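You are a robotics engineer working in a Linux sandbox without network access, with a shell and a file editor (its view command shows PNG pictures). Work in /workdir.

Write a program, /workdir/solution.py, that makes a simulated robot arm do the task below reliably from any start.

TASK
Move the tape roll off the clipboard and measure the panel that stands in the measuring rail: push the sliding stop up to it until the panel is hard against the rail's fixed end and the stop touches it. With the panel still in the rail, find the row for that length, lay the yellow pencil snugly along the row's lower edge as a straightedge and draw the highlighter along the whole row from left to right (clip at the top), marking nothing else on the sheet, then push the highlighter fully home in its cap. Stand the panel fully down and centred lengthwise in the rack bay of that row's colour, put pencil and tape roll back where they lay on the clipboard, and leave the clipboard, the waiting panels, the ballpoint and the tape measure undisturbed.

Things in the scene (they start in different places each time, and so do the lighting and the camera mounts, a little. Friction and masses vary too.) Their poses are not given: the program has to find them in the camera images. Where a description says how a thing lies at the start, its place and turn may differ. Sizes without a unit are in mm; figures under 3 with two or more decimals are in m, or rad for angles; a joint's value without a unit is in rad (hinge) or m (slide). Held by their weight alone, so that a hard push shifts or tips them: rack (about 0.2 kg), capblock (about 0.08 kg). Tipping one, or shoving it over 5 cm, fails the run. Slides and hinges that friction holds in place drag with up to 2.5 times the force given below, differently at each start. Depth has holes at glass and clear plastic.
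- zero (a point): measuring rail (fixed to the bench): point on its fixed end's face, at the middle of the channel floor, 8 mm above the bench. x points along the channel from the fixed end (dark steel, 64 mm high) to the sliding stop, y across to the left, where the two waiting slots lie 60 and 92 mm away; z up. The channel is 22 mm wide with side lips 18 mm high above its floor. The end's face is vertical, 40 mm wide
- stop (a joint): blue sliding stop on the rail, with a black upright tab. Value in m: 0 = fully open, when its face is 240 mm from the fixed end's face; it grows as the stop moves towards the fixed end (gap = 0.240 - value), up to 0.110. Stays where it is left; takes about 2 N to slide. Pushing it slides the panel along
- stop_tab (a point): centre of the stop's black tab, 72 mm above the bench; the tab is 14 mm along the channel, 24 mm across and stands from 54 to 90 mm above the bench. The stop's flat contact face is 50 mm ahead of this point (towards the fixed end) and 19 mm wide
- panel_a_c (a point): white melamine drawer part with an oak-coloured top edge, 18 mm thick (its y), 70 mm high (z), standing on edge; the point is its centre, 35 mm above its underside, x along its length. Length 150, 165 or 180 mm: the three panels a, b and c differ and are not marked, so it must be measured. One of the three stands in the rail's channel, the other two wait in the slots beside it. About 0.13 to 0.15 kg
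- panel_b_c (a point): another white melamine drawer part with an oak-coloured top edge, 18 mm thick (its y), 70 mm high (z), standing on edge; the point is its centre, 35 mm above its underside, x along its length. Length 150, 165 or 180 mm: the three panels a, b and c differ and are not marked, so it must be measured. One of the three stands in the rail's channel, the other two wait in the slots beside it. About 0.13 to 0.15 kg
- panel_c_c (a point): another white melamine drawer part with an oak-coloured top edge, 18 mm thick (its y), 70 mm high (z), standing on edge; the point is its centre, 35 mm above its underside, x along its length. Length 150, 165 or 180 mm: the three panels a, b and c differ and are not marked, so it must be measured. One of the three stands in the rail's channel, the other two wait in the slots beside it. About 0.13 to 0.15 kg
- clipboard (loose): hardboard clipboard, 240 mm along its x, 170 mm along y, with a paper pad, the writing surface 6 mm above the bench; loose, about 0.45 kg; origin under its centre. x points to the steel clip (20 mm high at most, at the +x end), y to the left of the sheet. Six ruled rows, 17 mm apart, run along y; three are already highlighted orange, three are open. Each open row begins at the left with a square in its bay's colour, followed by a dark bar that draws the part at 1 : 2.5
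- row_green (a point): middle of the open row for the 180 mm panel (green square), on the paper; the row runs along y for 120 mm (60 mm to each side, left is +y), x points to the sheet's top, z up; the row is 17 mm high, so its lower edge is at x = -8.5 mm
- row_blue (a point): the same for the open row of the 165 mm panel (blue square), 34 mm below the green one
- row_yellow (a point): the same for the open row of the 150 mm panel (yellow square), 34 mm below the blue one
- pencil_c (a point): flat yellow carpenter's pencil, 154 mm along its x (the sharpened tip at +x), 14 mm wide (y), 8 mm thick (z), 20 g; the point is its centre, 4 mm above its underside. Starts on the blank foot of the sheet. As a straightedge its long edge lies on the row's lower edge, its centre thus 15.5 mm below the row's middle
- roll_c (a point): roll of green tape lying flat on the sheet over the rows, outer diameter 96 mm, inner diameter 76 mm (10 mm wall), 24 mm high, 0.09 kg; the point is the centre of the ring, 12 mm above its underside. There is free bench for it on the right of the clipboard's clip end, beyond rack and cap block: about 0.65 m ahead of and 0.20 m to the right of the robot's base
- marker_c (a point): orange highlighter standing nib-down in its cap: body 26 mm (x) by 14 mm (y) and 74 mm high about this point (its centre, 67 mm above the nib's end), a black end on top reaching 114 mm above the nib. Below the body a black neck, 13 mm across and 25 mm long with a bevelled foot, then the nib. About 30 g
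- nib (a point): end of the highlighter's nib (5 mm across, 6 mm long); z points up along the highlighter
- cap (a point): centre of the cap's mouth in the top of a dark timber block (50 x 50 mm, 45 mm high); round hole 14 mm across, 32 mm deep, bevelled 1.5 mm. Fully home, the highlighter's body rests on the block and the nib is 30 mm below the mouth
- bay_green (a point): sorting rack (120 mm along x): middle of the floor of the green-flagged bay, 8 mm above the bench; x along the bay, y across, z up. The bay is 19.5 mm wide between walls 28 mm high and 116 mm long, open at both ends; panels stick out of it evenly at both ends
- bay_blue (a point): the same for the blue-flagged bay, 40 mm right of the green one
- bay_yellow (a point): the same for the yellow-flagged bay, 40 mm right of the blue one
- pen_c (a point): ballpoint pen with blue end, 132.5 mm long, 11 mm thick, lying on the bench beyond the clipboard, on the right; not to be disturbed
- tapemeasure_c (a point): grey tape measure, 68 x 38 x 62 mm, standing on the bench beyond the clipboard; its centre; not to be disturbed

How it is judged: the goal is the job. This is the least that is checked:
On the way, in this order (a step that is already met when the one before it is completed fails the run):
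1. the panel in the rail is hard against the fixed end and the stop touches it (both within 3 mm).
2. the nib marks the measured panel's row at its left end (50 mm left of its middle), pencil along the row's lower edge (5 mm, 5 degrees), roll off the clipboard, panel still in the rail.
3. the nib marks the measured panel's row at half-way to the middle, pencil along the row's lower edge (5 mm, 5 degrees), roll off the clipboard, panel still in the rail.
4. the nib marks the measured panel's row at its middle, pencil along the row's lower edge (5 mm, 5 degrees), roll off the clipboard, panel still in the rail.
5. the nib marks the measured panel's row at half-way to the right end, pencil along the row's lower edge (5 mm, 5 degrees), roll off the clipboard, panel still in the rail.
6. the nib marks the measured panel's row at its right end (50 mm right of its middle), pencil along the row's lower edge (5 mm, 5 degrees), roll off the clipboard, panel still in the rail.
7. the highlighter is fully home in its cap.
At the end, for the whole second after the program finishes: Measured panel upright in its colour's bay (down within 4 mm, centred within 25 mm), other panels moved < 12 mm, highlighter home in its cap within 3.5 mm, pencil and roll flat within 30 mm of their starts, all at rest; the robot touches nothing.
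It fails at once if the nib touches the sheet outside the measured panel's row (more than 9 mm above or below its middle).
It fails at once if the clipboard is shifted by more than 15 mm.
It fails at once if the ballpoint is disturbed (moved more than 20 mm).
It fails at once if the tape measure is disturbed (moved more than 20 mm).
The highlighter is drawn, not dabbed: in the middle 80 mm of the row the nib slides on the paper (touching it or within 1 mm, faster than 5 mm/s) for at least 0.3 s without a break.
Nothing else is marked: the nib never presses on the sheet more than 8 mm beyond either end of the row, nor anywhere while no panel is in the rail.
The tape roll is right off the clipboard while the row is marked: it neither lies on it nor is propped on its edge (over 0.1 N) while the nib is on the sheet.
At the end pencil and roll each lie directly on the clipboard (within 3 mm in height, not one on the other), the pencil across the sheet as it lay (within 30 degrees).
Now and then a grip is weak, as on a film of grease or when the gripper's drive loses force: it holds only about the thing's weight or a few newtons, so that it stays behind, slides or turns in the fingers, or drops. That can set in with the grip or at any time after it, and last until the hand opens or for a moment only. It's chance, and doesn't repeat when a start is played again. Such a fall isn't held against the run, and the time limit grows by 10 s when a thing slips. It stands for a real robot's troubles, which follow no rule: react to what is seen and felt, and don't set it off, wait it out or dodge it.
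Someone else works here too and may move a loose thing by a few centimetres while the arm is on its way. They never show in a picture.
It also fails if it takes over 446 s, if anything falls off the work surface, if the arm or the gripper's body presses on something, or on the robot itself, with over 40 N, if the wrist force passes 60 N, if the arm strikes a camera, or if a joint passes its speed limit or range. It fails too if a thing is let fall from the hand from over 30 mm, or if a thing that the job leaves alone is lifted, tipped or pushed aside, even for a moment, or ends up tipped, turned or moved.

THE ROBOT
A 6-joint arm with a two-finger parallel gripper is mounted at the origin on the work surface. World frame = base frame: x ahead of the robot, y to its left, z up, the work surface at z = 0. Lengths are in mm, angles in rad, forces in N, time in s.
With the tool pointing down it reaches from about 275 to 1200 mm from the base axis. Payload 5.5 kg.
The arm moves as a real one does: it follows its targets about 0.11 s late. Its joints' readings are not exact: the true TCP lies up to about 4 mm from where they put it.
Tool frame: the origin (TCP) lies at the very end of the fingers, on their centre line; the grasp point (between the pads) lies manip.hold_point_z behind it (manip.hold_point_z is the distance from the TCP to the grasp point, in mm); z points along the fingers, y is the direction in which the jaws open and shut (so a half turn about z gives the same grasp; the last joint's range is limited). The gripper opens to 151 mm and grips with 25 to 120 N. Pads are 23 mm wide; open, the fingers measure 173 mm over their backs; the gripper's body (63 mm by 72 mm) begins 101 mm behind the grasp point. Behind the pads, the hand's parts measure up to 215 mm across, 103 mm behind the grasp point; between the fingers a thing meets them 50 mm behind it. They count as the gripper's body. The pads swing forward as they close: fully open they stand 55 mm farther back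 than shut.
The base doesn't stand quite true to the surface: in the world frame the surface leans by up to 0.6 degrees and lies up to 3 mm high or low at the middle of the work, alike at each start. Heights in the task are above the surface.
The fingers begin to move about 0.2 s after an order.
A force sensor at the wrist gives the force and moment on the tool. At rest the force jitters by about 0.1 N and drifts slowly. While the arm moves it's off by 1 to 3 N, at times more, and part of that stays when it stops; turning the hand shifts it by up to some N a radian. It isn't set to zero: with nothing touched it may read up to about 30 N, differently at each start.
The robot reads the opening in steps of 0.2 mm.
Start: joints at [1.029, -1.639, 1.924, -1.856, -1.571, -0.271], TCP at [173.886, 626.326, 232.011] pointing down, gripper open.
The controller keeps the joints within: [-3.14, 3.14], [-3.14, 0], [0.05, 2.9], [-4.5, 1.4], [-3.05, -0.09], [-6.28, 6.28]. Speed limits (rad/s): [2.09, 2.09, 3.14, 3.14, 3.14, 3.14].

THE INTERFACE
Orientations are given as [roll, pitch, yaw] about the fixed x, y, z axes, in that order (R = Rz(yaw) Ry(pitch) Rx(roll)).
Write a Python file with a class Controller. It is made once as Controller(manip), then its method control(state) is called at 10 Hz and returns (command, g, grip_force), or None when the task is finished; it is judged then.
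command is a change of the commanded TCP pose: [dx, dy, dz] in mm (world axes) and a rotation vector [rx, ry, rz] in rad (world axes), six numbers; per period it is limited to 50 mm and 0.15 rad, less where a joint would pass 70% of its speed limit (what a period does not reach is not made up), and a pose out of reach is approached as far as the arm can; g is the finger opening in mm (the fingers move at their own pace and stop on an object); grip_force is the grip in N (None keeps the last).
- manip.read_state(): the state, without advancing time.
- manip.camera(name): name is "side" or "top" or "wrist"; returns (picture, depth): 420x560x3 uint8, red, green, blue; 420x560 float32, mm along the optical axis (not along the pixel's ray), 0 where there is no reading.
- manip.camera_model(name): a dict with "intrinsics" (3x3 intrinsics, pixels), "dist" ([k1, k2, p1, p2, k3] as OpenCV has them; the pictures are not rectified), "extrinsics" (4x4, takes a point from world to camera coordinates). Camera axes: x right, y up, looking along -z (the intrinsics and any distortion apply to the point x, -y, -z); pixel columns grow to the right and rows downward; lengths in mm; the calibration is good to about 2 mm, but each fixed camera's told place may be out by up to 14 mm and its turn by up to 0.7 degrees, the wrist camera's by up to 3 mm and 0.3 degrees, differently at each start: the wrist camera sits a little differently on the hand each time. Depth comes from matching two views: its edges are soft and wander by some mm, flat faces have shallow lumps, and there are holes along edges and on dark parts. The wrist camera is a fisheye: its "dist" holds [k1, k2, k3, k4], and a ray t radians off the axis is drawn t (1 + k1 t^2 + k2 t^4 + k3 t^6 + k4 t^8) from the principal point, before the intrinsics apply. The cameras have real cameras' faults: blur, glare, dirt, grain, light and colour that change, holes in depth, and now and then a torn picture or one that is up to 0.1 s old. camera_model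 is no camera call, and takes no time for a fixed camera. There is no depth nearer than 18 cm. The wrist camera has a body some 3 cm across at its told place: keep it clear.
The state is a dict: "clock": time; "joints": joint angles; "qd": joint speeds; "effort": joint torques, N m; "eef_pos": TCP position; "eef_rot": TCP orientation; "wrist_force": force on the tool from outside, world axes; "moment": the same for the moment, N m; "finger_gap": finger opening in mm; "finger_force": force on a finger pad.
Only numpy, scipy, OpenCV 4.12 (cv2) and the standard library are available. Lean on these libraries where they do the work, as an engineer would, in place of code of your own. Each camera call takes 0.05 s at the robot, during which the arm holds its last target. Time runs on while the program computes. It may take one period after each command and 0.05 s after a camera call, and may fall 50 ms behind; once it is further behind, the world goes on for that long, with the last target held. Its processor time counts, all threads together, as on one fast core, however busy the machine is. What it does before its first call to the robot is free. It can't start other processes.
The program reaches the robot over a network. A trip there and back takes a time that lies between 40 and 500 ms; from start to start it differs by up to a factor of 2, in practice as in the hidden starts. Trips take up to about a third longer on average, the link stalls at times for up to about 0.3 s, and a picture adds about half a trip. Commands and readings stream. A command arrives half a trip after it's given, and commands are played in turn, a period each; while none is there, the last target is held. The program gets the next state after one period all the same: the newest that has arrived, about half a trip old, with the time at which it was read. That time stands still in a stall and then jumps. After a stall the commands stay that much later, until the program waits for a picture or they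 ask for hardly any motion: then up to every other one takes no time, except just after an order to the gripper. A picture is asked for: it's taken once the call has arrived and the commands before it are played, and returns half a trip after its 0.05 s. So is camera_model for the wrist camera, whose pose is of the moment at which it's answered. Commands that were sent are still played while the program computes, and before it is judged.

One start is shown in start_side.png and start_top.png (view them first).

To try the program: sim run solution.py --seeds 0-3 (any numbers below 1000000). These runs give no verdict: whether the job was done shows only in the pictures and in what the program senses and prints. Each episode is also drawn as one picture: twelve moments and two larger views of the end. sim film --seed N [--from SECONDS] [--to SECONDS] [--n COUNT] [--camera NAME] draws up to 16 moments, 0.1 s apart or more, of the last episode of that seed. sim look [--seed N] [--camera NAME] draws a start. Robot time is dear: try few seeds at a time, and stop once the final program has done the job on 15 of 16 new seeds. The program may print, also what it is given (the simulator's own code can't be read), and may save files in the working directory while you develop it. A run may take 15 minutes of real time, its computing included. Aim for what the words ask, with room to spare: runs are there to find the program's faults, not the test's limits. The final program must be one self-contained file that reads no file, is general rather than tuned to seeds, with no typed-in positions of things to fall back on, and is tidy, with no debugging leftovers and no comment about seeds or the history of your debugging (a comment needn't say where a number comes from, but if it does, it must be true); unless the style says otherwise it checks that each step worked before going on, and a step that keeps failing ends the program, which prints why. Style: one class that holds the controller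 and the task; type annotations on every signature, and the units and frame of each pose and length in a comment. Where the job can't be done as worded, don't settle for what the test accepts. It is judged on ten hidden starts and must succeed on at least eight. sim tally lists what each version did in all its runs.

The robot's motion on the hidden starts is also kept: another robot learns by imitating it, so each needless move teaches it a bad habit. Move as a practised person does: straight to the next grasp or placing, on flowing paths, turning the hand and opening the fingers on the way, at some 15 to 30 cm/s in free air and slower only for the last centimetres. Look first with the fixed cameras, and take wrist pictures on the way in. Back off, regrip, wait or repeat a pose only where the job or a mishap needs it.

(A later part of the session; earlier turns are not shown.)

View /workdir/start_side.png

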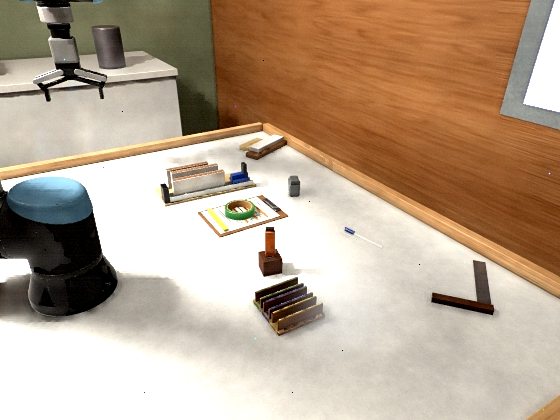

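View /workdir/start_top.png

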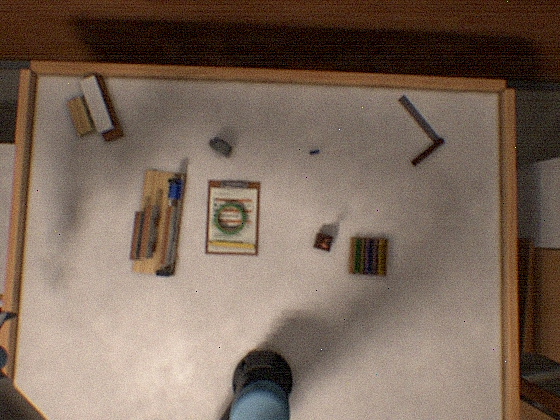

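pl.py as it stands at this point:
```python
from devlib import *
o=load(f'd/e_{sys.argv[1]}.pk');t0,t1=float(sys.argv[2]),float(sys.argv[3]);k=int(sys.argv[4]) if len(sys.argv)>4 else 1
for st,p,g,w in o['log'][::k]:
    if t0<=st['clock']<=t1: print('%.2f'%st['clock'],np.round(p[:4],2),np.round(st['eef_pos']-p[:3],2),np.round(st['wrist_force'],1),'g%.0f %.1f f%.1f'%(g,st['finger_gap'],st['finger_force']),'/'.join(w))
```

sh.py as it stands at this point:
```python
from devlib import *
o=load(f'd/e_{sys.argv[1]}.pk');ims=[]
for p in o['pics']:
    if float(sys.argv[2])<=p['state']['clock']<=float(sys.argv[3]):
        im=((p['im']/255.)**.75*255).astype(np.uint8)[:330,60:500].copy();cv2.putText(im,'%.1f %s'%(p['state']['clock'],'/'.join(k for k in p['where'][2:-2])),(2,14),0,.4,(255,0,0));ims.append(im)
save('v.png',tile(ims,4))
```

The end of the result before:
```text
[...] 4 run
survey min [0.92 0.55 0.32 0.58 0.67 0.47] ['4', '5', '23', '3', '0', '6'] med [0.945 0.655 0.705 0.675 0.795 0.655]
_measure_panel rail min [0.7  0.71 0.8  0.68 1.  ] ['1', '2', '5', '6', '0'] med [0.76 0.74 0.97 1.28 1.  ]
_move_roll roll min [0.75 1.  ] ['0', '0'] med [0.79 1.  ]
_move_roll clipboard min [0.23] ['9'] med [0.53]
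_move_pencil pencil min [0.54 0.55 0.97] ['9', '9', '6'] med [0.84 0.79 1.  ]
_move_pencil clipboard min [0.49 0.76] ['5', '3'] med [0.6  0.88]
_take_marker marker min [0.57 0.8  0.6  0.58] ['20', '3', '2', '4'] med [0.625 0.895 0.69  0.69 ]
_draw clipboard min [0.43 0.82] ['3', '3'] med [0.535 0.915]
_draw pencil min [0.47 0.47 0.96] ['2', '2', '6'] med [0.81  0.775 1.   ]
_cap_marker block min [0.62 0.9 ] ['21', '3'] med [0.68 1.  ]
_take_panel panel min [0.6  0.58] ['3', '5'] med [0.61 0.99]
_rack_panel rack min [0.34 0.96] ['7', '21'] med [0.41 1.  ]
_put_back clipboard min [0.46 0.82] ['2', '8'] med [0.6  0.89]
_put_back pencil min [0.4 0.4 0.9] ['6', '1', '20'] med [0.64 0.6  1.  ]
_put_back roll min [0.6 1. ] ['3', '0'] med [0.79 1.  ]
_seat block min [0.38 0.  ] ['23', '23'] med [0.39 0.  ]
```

```bash
cd /workdir && python3 pl.py 23 26 86 3 | cut -c1-150 | sed 's/_retry\/_mark_row//'; python3 sh.py 23 25 86
```

View /workdir/v.png

```text
26.08 [ 448.5  -250.03  150.     -0.2 ] [34.54 39.65 -5.07] [-7.9  0.1 -1.2] g40 39.9 f0.0 /_take_marker/_approach/_look/_hold
27.35 [ 454.9  -249.41  148.97   -0.12] [-6.4  -0.64  1.02] [-7.3  1.2 -0.6] g40 39.9 f0.0 /_take_marker/_move
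27.66 [ 472.24 -247.74  130.76    0.1 ] [-23.74  -2.33  19.24] [-7.6  0.9 -0.7] g40 39.9 f0.0 /_take_marker/_move
27.95 [ 473.15 -247.65   93.78    0.11] [-20.65  -2.03  55.5 ] [-8.2  1.1 -0.5] g40 39.9 f0.0 /_take_marker/_move
28.25 [ 473.15 -247.65   77.73    0.11] [-3.35 -0.58 59.41] [-7.   1.5 -0. ] g40 39.9 f0.0 /_take_marker/_move
28.56 [ 473.15 -247.65   76.02    0.11] [-0.   -0.03 23.91] [-7.1  0.2 -1.5] g4 39.9 f0.0 /_take_marker/_close
28.85 [ 473.15 -247.65   76.02    0.11] [-0.05  0.07  4.18] [-7.   1.2 -0.7] g4 39.9 f0.0 /_take_marker/_close
29.15 [ 473.15 -247.65   76.02    0.11] [-0.01 -0.01  0.01] [-6.8  1.2 -0.5] g4 39.9 f0.0 /_take_marker/_close
29.45 [ 473.15 -247.65   77.02    0.11] [ 0.1  -0.13 -0.89] [-6.7  1.1  0.9] g4 13.1 f24.7 /_draw/_travel/_move
29.75 [ 473.15 -247.65   91.02    0.11] [  0.11  -0.15 -14.88] [-6.7  1.   0.8] g4 13.1 f24.7 /_draw/_travel/_move
30.06 [ 473.15 -247.65  121.27    0.11] [ -0.08   0.07 -44.76] [-6.9  1.2 -1.3] g4 13.1 f24.5 /_draw/_travel/_move
30.35 [ 480.56 -235.2   155.6     0.1 ] [ -7.47 -12.41 -68.5 ] [-6.6  1.  -1.4] g4 13.1 f24.6 /_draw/_travel/_move
30.65 [ 515.51 -176.53  151.46    0.07] [-42.42 -71.06 -38.62] [-7.9  0.9 -2.2] g4 13.6 f10.1 /_draw/_travel/_move
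30.96 [ 553.63 -112.51  142.86    0.04] [ -75.66 -127.72    8.16] [-7.7 -0.4  0.4] g4 13.6 f10.1 /_draw/_travel/_move
31.25 [591.76 -48.5  134.25   0.01] [ -84.29 -142.33   19.08] [-7.2  1.  -1.1] g4 13.6 f10.1 /_draw/_travel/_move
31.55 [629.71  15.22 125.69  -0.02] [ -84.29 -142.12   19.08] [-6.7  0.9 -1.6] g4 13.6 f10.1 /_draw/_travel/_move
31.86 [647.9   45.76 121.58  -0.03] [ -63.33 -106.93   14.36] [-7.8  1.1 -1.7] g4 13.6 f10.1 /_draw/_travel/_move
32.16 [647.9   45.76 121.58  -0.03] [-25.34 -43.08   5.83] [-6.2  2.6 -0.5] g4 13.6 f10.1 /_draw/_look/_hold
33.35 [665.33  52.4  109.57  -0.03] [-17.46  -6.64  11.97] [-7.4  0.7 -0.9] g4 13.6 f10.1 /_draw/_move
33.64 [681.38  58.52  85.83  -0.03] [-33.47 -12.77  35.7 ] [-7.9  0.7 -1. ] g4 13.6 f10.1 /_draw/_move
33.94 [681.38  58.52  71.53  -0.03] [-21.69  -8.39  42.18] [-7.   1.4 -0.4] g4 13.6 f10.1 /_draw/_move
34.24 [681.38  58.52  68.16  -0.03] [-1.52 -0.65 22.81] [-6.6  1.4 -0.5] g4 13.6 f10.1 /_draw/_move
34.54 [681.38  58.52  68.16  -0.03] [-0.15  0.01  5.47] [-7.   1.1 -0.6] g4 13.6 f10.1 /_draw/_feel
34.84 [681.38  58.52  67.98  -0.03] [-0.07 -0.01  0.42] [-7.1  0.7 -1. ] g4 13.6 f10.1 /_draw/_feel
35.14 [681.38  58.52  67.46  -0.03] [-0.03 -0.03  0.64] [-7.1  0.7 -0.8] g4 13.6 f10.1 /_draw/_feel
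35.44 [681.38  58.52  67.32  -0.03] [-0.04 -0.05  0.7 ] [-7.4  1.1 -0.7] g4 13.6 f10.1 /_draw/_feel
35.74 [681.38  58.52  66.85  -0.03] [-0.05 -0.03  0.63] [-7.5  0.5 -1.1] g4 13.6 f10.1 /_draw/_feel
36.04 [681.38  58.52  66.62  -0.03] [-0.02 -0.03  0.7 ] [-7.4  0.8 -1.2] g4 13.6 f10.1 /_draw/_feel
36.34 [681.38  58.52  66.3   -0.03] [ 0.06 -0.02  0.7 ] [-7.1  0.5  0.2] g4 13.6 f10.3 /_draw/_feel
36.64 [681.38  58.52  66.05  -0.03] [ 0.11 -0.05  0.7 ] [-7.1  0.7  0.4] g4 13.6 f10.1 /_draw/_feel
36.94 [681.38  58.52  65.75  -0.03] [ 0.09 -0.05  0.7 ] [-7.   0.7  0.4] g4 13.6 f10.1 /_draw/_feel
37.24 [681.38  58.52  65.92  -0.03] [ 0.09 -0.03  0.22] [-7.1  0.8  0.2] g4 13.6 f10.1 /_draw
37.54 [681.3   56.19  65.91  -0.03] [0.18 2.3  0.01] [-7.2  0.7  0.3] g4 13.6 f10.1 /_draw
37.84 [681.02  47.65  65.84  -0.03] [ 0.37 10.83  0.19] [-7.2  0.8 -0.6] g4 13.6 f9.9 /_draw
38.14 [680.72  38.34  65.7   -0.03] [ 0.59 18.76  0.17] [-7.2  1.3 -0.7] g4 13.6 f9.9 /_draw
38.45 [680.41  29.03  65.57  -0.03] [ 0.63 20.42  0.24] [-7.8  1.6 -0.7] g4 13.6 f9.9 /_draw
38.74 [680.11  19.72  65.44  -0.03] [ 0.7  20.68  0.29] [-7.1  1.5 -0.5] g4 13.6 f9.9 /_draw
39.04 [679.8   10.41  65.33  -0.03] [ 0.73 20.68  0.28] [-7.2  1.4  0. ] g4 13.6 f10.0 /_draw
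39.34 [679.5    1.1   65.23  -0.03] [ 0.78 20.7   0.32] [-7.   2.   0.1] g4 13.6 f10.0 /_draw
39.64 [679.2   -8.21  65.13  -0.03] [ 0.75 20.67  0.28] [-6.8  2.4  0.9] g4 13.6 f10.0 /_draw
39.94 [678.89 -17.52  65.04  -0.03] [ 0.75 20.66  0.26] [-7.1  1.5  0.7] g4 13.6 f10.0 /_draw
40.24 [678.59 -26.83  64.94  -0.03] [ 0.77 20.7   0.28] [-7.3  1.8  0.3] g4 13.6 f10.0 /_draw
40.54 [678.28 -36.14  64.84  -0.03] [ 0.77 20.67  0.26] [-6.9  1.4  0.3] g4 13.6 f10.0 /_draw
40.84 [677.98 -45.45  64.75  -0.03] [ 0.79 20.69  0.31] [-7.2  1.3  0.5] g4 13.6 f10.0 /_draw
41.14 [677.68 -54.76  64.65  -0.03] [ 0.79 20.66  0.32] [-7.2  1.9  0.3] g4 13.6 f10.0 /_draw
41.44 [677.52 -59.42  64.59  -0.03] [ 0.63 16.01  0.28] [-7.3  1.3  0.9] g4 13.6 f10.0 /_draw
41.74 [677.52 -59.42  73.59  -0.03] [ 0.3   6.73 -8.88] [-7.3  1.5  0.6] g4 13.6 f10.0 /_cap_marker/_travel/_move
42.04 [660.77 -73.12 103.48  -0.02] [ 16.88  14.31 -38.79] [-7.   1.6  0.5] g4 13.6 f10.0 /_cap_marker/_travel/_move
42.34 [ 608.84 -115.57  128.02    0.01] [ 68.52  56.18 -57.65] [-6.7  0.5 -0.7] g4 13.6 f9.9 /_cap_marker/_travel/_move
42.64 [ 551.69 -162.3   141.25    0.04] [115.28  94.25 -45.8 ] [-6.6  1.1 -1.8] g4 13.6 f9.9 /_cap_marker/_travel/_move
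42.94 [ 494.35 -209.18  151.85    0.08] [126.99 103.32 -27.45] [-6.8  0.8 -0.6] g4 13.6 f9.9 /_cap_marker/_travel/_move
43.24 [ 447.9  -247.14  153.07    0.11] [116.48  94.85 -14.63] [-6.9 -0.4 -2.1] g4 13.6 f9.9 /_cap_marker/_travel/_move
43.54 [ 443.33 -250.88  153.09    0.11] [63.84 51.71 -2.88] [-6.   0.7 -1.4] g4 13.6 f9.9 /_cap_marker/_look/_hold
43.84 [ 445.16 -250.67  151.41    0.11] [10.57  9.66  1.63] [-7.6 -0.7 -0.9] g4 13.6 f9.9 /_cap_marker/_move
44.87 [ 467.24 -248.06  129.15    0.11] [-23.92  -2.86  23.91] [-6.6  1.2 -0.7] g4 13.6 f9.9 /_cap_marker/_move
45.17 [ 472.81 -247.4   111.04    0.11] [-28.47  -3.41  41.14] [-7.5  0.8 -0.5] g4 13.6 f9.9 /_cap_marker/_move
45.47 [ 472.81 -247.4   103.68    0.11] [-10.17  -1.35  30.68] [-7.1  1.3 -0.1] g4 13.6 f9.9 /_cap_marker/_move
45.77 [ 472.81 -247.4    97.68    0.11] [-0.2   0.02 15.67] [-7.   1.4 -1.6] g4 13.6 f9.9 /_cap_marker/_move
46.07 [ 472.81 -247.4    90.47    0.11] [-0.04  0.04 14.45] [-6.8  1.1 -1. ] g4 13.6 f9.9 /_cap_marker/_move
46.37 [ 472.81 -247.4    81.55    0.11] [-0.02  0.   17.41] [-7.   1.3 -0.6] g4 13.6 f9.9 /_cap_marker/_move
46.67 [ 472.81 -247.4    77.19    0.11] [ 0.03 -0.09 15.07] [-6.5  0.8 -0.5] g4 13.6 f9.9 /_cap_marker/_move
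46.98 [ 472.81 -247.4    77.19    0.11] [ 0.01 -0.05  6.1 ] [-6.6  0.7 -0.8] g4 13.6 f9.9 /_cap_marker/_seat/_seat/_feel
47.27 [ 472.81 -247.4    77.01    0.11] [-0.04 -0.01  0.56] [-6.5  0.6 -0.8] g4 13.6 f9.9 /_cap_marker/_seat/_seat/_feel
47.57 [ 472.81 -247.4    76.49    0.11] [-0.01 -0.03  0.68] [-6.9  1.  -0.6] g4 13.6 f9.9 /_cap_marker/_seat/_seat/_feel
47.87 [ 472.81 -247.4    76.42    0.11] [0.04 0.01 0.7 ] [-6.7  1.1 -0.4] g4 13.6 f9.9 /_cap_marker/_seat/_seat/_feel
48.17 [ 472.81 -247.4    75.89    0.11] [-0.03 -0.04  0.67] [-6.5  1.1 -0.6] g4 13.6 f9.9 /_cap_marker/_seat/_seat/_feel
48.48 [ 472.81 -247.4    75.7     0.11] [-0.02 -0.03  0.7 ] [-6.7  0.8 -0.7] g4 13.6 f9.9 /_cap_marker/_seat/_seat/_feel
48.77 [ 472.81 -247.4    75.31    0.11] [ 0.02 -0.02  0.7 ] [-6.6  0.9 -0.6] g4 13.6 f9.9 /_cap_marker/_seat/_seat/_feel
49.07 [ 472.81 -247.4    75.03    0.11] [ 0.01 -0.07  0.71] [-6.4  0.9 -0.5] g4 13.6 f9.9 /_cap_marker/_seat/_seat/_feel
49.37 [ 472.81 -247.4    74.69    0.11] [-0.    0.    0.67] [-6.5  1.1 -0.4] g4 13.6 f9.9 /_cap_marker/_seat/_seat/_feel
49.67 [ 472.81 -247.4    74.32    0.11] [-0.   -0.04  0.7 ] [-6.5  1.  -0.6] g4 13.6 f9.9 /_cap_marker/_seat/_seat/_feel
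49.97 [ 472.81 -247.4    74.1     0.11] [-0.01 -0.03  0.7 ] [-6.6  1.2 -0.5] g4 13.6 f9.9 /_cap_marker/_seat/_seat/_feel
50.27 [ 472.81 -247.4    73.74    0.11] [ 0.06 -0.09  0.7 ] [-6.8  1.3  0.1] g4 13.6 f10.1 /_cap_marker/_seat/_seat/_feel
50.57 [ 472.81 -247.4    73.52    0.11] [ 0.09 -0.08  0.7 ] [-6.7  1.   0.4] g4 13.6 f10.1 /_cap_marker/_seat/_seat/_feel
50.87 [ 472.81 -247.4    73.17    0.11] [ 0.05 -0.11  0.7 ] [-6.6  0.9  0.5] g4 13.6 f10.1 /_cap_marker/_seat/_seat/_feel
51.17 [ 472.81 -247.4    72.97    0.11] [ 0.08 -0.11  0.7 ] [-6.7  1.1  0.5] g4 13.6 f10.1 /_cap_marker/_seat/_seat/_feel
51.47 [ 472.81 -247.4    72.6     0.11] [ 0.07 -0.08  0.7 ] [-6.7  0.9  0.4] g4 13.6 f10.1 /_cap_marker/_seat/_seat/_feel
51.77 [ 472.81 -247.4    72.55    0.11] [ 0.07 -0.11  0.56] [-7.   1.2  0.5] g4 13.6 f10.1 /_cap_marker/_seat/_seat/_look/_hold
52.81 [ 472.81 -247.4    76.55    0.11] [ 0.07 -0.14 -3.92] [-7.   1.1  0.8] g4 13.6 f10.1 /_cap_marker/_travel/_move
53.11 [ 472.81 -247.4    93.55    0.11] [  0.1   -0.13 -20.91] [-7.   0.9  0.8] g4 13.6 f10.1 /_cap_marker/_travel/_move
53.40 [ 472.28 -247.46  117.85    0.11] [  0.45   0.06 -42.86] [-6.4  1.1 -1.2] g4 13.6 f9.9 /_cap_marker/_travel/_move
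53.71 [ 449.89 -249.89  151.79    0.11] [ 22.89   2.47 -61.76] [-7.  1. -1.] g4 13.6 f9.9 /_cap_marker/_travel/_move
54.00 [ 442.99 -250.64  153.04    0.11] [ 29.45   3.27 -42.32] [-6.9  0.5 -1.5] g4 13.6 f9.9 /_cap_marker/_look/_hold
54.30 [ 444.83 -250.43  151.36    0.11] [11.35  0.9  -4.47] [-6.7  0.8 -0.6] g4 13.6 f9.9 /_cap_marker/_move
55.40 [ 467.03 -247.86  129.18    0.11] [-24.07  -2.81  23.84] [-6.7  1.  -0.9] g4 13.6 f9.9 /_cap_marker/_move
55.71 [ 472.67 -247.21  111.07    0.11] [-28.47  -3.35  40.96] [-7.1  1.3  0.1] g4 13.6 f9.9 /_cap_marker/_move
56.01 [ 472.67 -247.21  103.69    0.11] [-9.64 -1.29 29.97] [-6.7  0.9 -0.8] g4 13.6 f9.9 /_cap_marker/_move
56.30 [ 472.67 -247.21   97.69    0.11] [-0.2  -0.   16.47] [-7.1  1.4 -0.2] g4 13.6 f9.9 /_cap_marker/_move
56.61 [ 472.67 -247.21   90.49    0.11] [-0.05  0.03 14.33] [-6.7  1.  -1. ] g4 13.6 f9.9 /_cap_marker/_move
56.90 [ 472.67 -247.21   81.57    0.11] [-0.01 -0.01 17.41] [-7.2  0.8 -0.5] g4 13.6 f9.9 /_cap_marker/_move
57.20 [ 472.67 -247.21   77.19    0.11] [ 0.02 -0.05 15.05] [-6.5  0.5 -1.1] g4 13.6 f9.9 /_cap_marker/_move
57.50 [ 472.67 -247.21   77.19    0.11] [ 0.01 -0.06  6.34] [-6.8  0.7 -0.7] g4 13.6 f9.9 /_cap_marker/_seat/_seat/_feel
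57.80 [ 472.67 -247.21   77.01    0.11] [-0.03 -0.04  0.6 ] [-6.8  0.8 -0.8] g4 13.6 f9.9 /_cap_marker/_seat/_seat/_feel
58.10 [ 472.67 -247.21   76.49    0.11] [-0.   -0.02  0.67] [-6.5  0.8 -0.7] g4 13.6 f9.9 /_cap_marker/_seat/_seat/_feel
58.40 [ 472.67 -247.21   76.38    0.11] [ 0.01 -0.01  0.7 ] [-6.9  1.1 -0.8] g4 13.6 f9.9 /_cap_marker/_seat/_seat/_feel
58.70 [ 472.67 -247.21   75.9     0.11] [-0.01 -0.04  0.7 ] [-6.7  0.9 -0.5] g4 13.6 f9.9 /_cap_marker/_seat/_seat/_feel
59.01 [ 472.67 -247.21   75.69    0.11] [ 0.   -0.03  0.7 ] [-7.   0.9 -0.7] g4 13.6 f9.9 /_cap_marker/_seat/_seat/_feel
59.30 [ 472.67 -247.21   75.3     0.11] [-0.   -0.02  0.7 ] [-6.9  0.9 -0.5] g4 13.6 f9.9 /_cap_marker/_seat/_seat/_feel
59.61 [ 472.67 -247.21   74.99    0.11] [ 0.01 -0.02  0.7 ] [-6.8  0.7 -0.5] g4 13.6 f9.9 /_cap_marker/_seat/_seat/_feel
59.90 [ 472.67 -247.21   74.7     0.11] [-0.   -0.04  0.7 ] [-6.7  0.7 -0.7] g4 13.6 f9.9 /_cap_marker/_seat/_seat/_feel
60.20 [ 472.67 -247.21   74.33    0.11] [-0.   -0.03  0.7 ] [-6.9  0.9 -0.6] g4 13.6 f9.9 /_cap_marker/_seat/_seat/_feel
60.51 [ 472.67 -247.21   74.06    0.11] [-0.01 -0.03  0.7 ] [-6.8  0.9 -0.7] g4 13.6 f9.9 /_cap_marker/_seat/_seat/_feel
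60.80 [ 472.67 -247.21   73.73    0.11] [ 0.01 -0.06  0.7 ] [-6.9  0.6 -0.5] g4 13.6 f9.9 /_cap_marker/_seat/_seat/_feel
61.10 [ 472.67 -247.21   73.41    0.11] [-0.02 -0.03  0.7 ] [-6.7  0.9 -0.6] g4 13.6 f9.9 /_cap_marker/_seat/_seat/_feel
61.41 [ 472.67 -247.21   73.03    0.11] [-0.04 -0.01  0.7 ] [-6.8  0.4 -0.7] g4 13.6 f9.9 /_cap_marker/_seat/_seat/_feel
61.71 [ 472.67 -247.21   72.75    0.11] [ 0.01 -0.05  0.7 ] [-6.7  0.6 -0.7] g4 13.6 f9.9 /_cap_marker/_seat/_seat/_feel
62.00 [ 472.67 -247.21   72.55    0.11] [-0.   -0.02  0.53] [-6.7  0.8 -0.8] g4 13.6 f9.9 /_cap_marker/_seat/_seat/_look/_hold
62.30 [ 472.67 -247.21   73.55    0.11] [-0.   -0.04 -0.71] [-6.7  0.8 -1. ] g4 13.6 f9.9 /_cap_marker/_travel/_move
63.34 [ 472.67 -247.21   87.55    0.11] [  0.08  -0.1  -14.92] [-6.7  1.3  0.3] g4 13.6 f10.1 /_cap_marker/_travel/_move
63.64 [ 472.67 -247.21  106.6     0.11] [ -0.05   0.01 -33.5 ] [-6.8  0.8 -1.7] g4 13.6 f9.9 /_cap_marker/_travel/_move
63.94 [ 459.17 -248.67  145.22    0.11] [ 13.42   1.47 -61.14] [-6.5  1.2 -1.5] g4 13.6 f9.9 /_cap_marker/_travel/_move
64.23 [ 442.84 -250.45  153.09    0.11] [ 29.81   3.23 -51.08] [-6.6  0.5 -0.7] g4 13.6 f9.9 /_cap_marker/_travel/_move
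64.53 [ 442.84 -250.45  153.09    0.11] [ 21.59   2.16 -16.52] [-6.5  2.2 -0.3] g4 13.6 f9.9 /_cap_marker/_look/_hold
65.65 [ 458.88 -248.61  138.22    0.11] [-16.05  -1.84  14.83] [-6.8  0.9 -1.1] g4 13.6 f9.9 /_cap_marker/_move
65.95 [ 472.67 -247.04  115.6     0.11] [-29.78  -3.39  37.44] [-7.2  0.9 -0.7] g4 13.6 f9.9 /_cap_marker/_move
66.26 [ 472.67 -247.04  105.73    0.11] [-17.71  -2.24  36.36] [-7.2  1.1 -0.8] g4 13.6 f9.9 /_cap_marker/_move
66.55 [ 472.67 -247.04   99.73    0.11] [-1.17 -0.13 19.46] [-6.3  1.4 -1.2] g4 13.6 f9.9 /_cap_marker/_move
66.85 [ 472.67 -247.04   93.24    0.11] [-0.07  0.04 13.98] [-7.4  0.8 -0.6] g4 13.6 f9.9 /_cap_marker/_move
67.16 [ 472.67 -247.04   84.59    0.11] [-0.01 -0.01 16.24] [-6.6  1.2 -1. ] g4 13.6 f9.9 /_cap_marker/_move
67.46 [ 472.67 -247.04   77.68    0.11] [ 0.02 -0.01 16.89] [-6.7  1.1 -0.4] g4 13.6 f9.9 /_cap_marker/_move
67.76 [ 472.67 -247.04   77.2     0.11] [ 0.02 -0.07  9.13] [-6.5  0.9 -0.9] g4 13.6 f9.9 /_cap_marker/_seat/_seat/_feel
68.05 [ 472.67 -247.04   77.2     0.11] [-0.02 -0.06  1.55] [-6.8  0.8 -1. ] g4 13.6 f9.9 /_cap_marker/_seat/_seat/_feel
68.35 [ 472.67 -247.04   76.68    0.11] [-0.   -0.03  0.5 ] [-6.9  1.  -1. ] g4 13.6 f9.9 /_cap_marker/_seat/_seat/_feel
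68.66 [ 472.67 -247.04   76.49    0.11] [ 0.02 -0.01  0.7 ] [-6.8  1.1 -0.9] g4 13.6 f9.9 /_cap_marker/_seat/_seat/_feel
68.95 [ 472.67 -247.04   76.11    0.11] [ 0.   -0.07  0.69] [-6.9  1.  -0.6] g4 13.6 f9.9 /_cap_marker/_seat/_seat/_feel
69.25 [ 472.67 -247.04   75.76    0.11] [-0.03 -0.04  0.7 ] [-6.9  1.1 -1. ] g4 13.6 f9.9 /_cap_marker/_seat/_seat/_feel
69.55 [ 472.67 -247.04   75.51    0.11] [ 0.   -0.06  0.7 ] [-6.9  1.  -0.7] g4 13.6 f9.9 /_cap_marker/_seat/_seat/_feel
69.85 [ 472.67 -247.04   75.07    0.11] [-0.01  0.01  0.7 ] [-6.9  1.  -1. ] g4 13.6 f9.9 /_cap_marker/_seat/_seat/_feel
70.15 [ 472.67 -247.04   74.87    0.11] [-0.02 -0.03  0.7 ] [-6.8  0.7 -0.9] g4 13.6 f9.9 /_cap_marker/_seat/_seat/_feel
70.45 [ 472.67 -247.04   74.45    0.11] [ 0.01 -0.05  0.7 ] [-6.9  1.1 -0.9] g4 13.6 f9.9 /_cap_marker/_seat/_seat/_feel
70.75 [ 472.67 -247.04   74.2     0.11] [-0.03 -0.02  0.7 ] [-6.9  0.8 -0.9] g4 13.6 f9.9 /_cap_marker/_seat/_seat/_feel
71.05 [ 472.67 -247.04   73.79    0.11] [-0.03 -0.03  0.7 ] [-6.9  0.9 -0.8] g4 13.6 f9.9 /_cap_marker/_seat/_seat/_feel
71.36 [ 472.67 -247.04   73.55    0.11] [ 0.   -0.04  0.7 ] [-6.9  0.8 -1. ] g4 13.6 f9.9 /_cap_marker/_seat/_seat/_feel
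71.65 [ 472.67 -247.04   73.15    0.11] [-0.   0.   0.7] [-6.8  0.8 -1. ] g4 13.6 f9.9 /_cap_marker/_seat/_seat/_feel
71.95 [ 472.67 -247.04   72.87    0.11] [-0.02 -0.03  0.7 ] [-6.8  0.6 -1.1] g4 13.6 f9.9 /_cap_marker/_seat/_seat/_feel
72.25 [ 472.67 -247.04   72.53    0.11] [-0.01 -0.05  0.7 ] [-7.1  0.3 -1.1] g4 13.6 f9.9 /_cap_marker/_seat/_seat/_feel
72.56 [ 472.67 -247.04   72.53    0.11] [-0.01 -0.03  0.33] [-6.9  0.7 -0.6] g4 13.6 f9.9 /_cap_marker/_seat/_seat/_look/_hold
73.58 [ 472.67 -247.04   81.53    0.11] [ 0.04 -0.09 -8.95] [-7.1  0.9  0.4] g4 13.6 f10.1 /_cap_marker/_travel/_move
73.88 [ 472.67 -247.04   99.53    0.11] [  0.07  -0.06 -26.93] [-6.8  0.5 -0.1] g4 13.6 f10.1 /_cap_marker/_travel/_move
74.19 [ 467.89 -247.56  132.44    0.11] [  4.7    0.57 -53.29] [-6.4  0.6 -1.7] g4 13.6 f9.9 /_cap_marker/_travel/_move
74.48 [ 444.09 -250.14  153.13    0.11] [ 28.56   3.08 -57.12] [-6.6  1.  -1.3] g4 13.6 f9.9 /_cap_marker/_travel/_move
74.78 [ 442.84 -250.27  153.15    0.11] [ 26.99   2.96 -29.05] [-5.2  1.  -1.2] g4 13.6 f9.9 /_cap_marker/_look/_hold
75.89 [ 450.21 -249.42  146.43    0.11] [-7.38 -0.87  6.67] [-6.7  1.2 -1. ] g4 13.6 f9.9 /_cap_marker/_move
76.19 [ 471.3  -246.98  121.65    0.11] [-28.46  -3.28  31.43] [-6.6  1.1 -1.2] g4 13.6 f9.9 /_cap_marker/_move
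76.50 [ 472.57 -246.83  107.99    0.11] [-24.61  -3.    40.68] [-7.2  0.8  0. ] g4 13.6 f9.9 /_cap_marker/_move
76.79 [ 472.57 -246.83  101.75    0.11] [-4.22 -0.55 24.44] [-5.4  1.3 -0.8] g4 13.6 f9.9 /_cap_marker/_move
77.09 [ 472.57 -246.83   95.64    0.11] [-0.09  0.02 14.23] [-6.8  1.3 -1.1] g4 13.6 f9.9 /_cap_marker/_move
77.39 [ 472.57 -246.83   87.61    0.11] [-0.   -0.01 15.28] [-6.8  1.5 -0.7] g4 13.6 f9.9 /_cap_marker/_move
77.70 [ 472.57 -246.83   79.17    0.11] [-0.   -0.01 17.47] [-6.7  1.5 -1.1] g4 13.6 f9.9 /_cap_marker/_move
77.99 [ 472.57 -246.83   77.23    0.11] [-0.   -0.06 12.05] [-6.9  0.6 -1.3] g4 13.6 f9.9 /_cap_marker/_seat/_seat/_feel
78.29 [ 472.57 -246.83   77.23    0.11] [ 0.02 -0.03  3.41] [-6.7  0.6 -1. ] g4 13.6 f9.9 /_cap_marker/_seat/_seat/_feel
78.59 [ 472.57 -246.83   76.88    0.11] [-0.02  0.    0.35] [-6.8  0.8 -1. ] g4 13.6 f9.9 /_cap_marker/_seat/_seat/_feel
78.89 [ 472.57 -246.83   76.48    0.11] [-0.02 -0.01  0.7 ] [-7.   0.9 -0.8] g4 13.6 f9.9 /_cap_marker/_seat/_seat/_feel
79.19 [ 472.57 -246.83   76.26    0.11] [-0.01 -0.05  0.7 ] [-6.9  0.7 -1.2] g4 13.6 f9.9 /_cap_marker/_seat/_seat/_feel
79.50 [ 472.57 -246.83   75.82    0.11] [ 0.01 -0.03  0.7 ] [-6.9  0.7 -1. ] g4 13.6 f9.9 /_cap_marker/_seat/_seat/_feel
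79.79 [ 472.57 -246.83   75.62    0.11] [-0.01 -0.04  0.7 ] [-7.   0.6 -1. ] g4 13.6 f9.9 /_cap_marker/_seat/_seat/_feel
80.09 [ 472.57 -246.83   75.16    0.11] [-0.01  0.02  0.7 ] [-6.9  0.8 -0.9] g4 13.6 f9.9 /_cap_marker/_seat/_seat/_feel
80.39 [ 472.57 -246.83   74.98    0.11] [ 0.   -0.02  0.7 ] [-6.8  0.7 -1.1] g4 13.6 f9.9 /_cap_marker/_seat/_seat/_feel
80.69 [ 472.57 -246.83   74.52    0.11] [-0.04 -0.05  0.7 ] [-6.9  1.  -1. ] g4 13.6 f9.9 /_cap_marker/_seat/_seat/_feel
80.99 [ 472.57 -246.83   74.32    0.11] [ 0.01 -0.05  0.7 ] [-6.6  1.  -1. ] g4 13.6 f9.9 /_cap_marker/_seat/_seat/_feel
81.29 [ 472.57 -246.83   73.9     0.11] [-0.03  0.    0.69] [-6.6  0.9 -1.3] g4 13.6 f9.9 /_cap_marker/_seat/_seat/_feel
81.60 [ 472.57 -246.83   73.62    0.11] [ 0.01 -0.02  0.7 ] [-6.8  0.8 -1.3] g4 13.6 f9.9 /_cap_marker/_seat/_seat/_feel
81.90 [ 472.57 -246.83   73.26    0.11] [-0.03 -0.05  0.7 ] [-7.1  0.8 -1. ] g4 13.6 f9.9 /_cap_marker/_seat/_seat/_feel
82.19 [ 472.57 -246.83   72.95    0.11] [-0.01 -0.01  0.7 ] [-6.7  0.8 -1.1] g4 13.6 f9.9 /_cap_marker/_seat/_seat/_feel
82.49 [ 472.57 -246.83   72.66    0.11] [ 0.01 -0.03  0.7 ] [-6.9  1.1 -1. ] g4 13.6 f9.9 /_cap_marker/_seat/_seat/_feel
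82.79 [ 472.57 -246.83   72.66    0.11] [-0.03 -0.03  0.33] [-6.8  0.8 -1.2] g4 13.6 f9.9 /_cap_marker/_seat/_seat/_look/_hold
```

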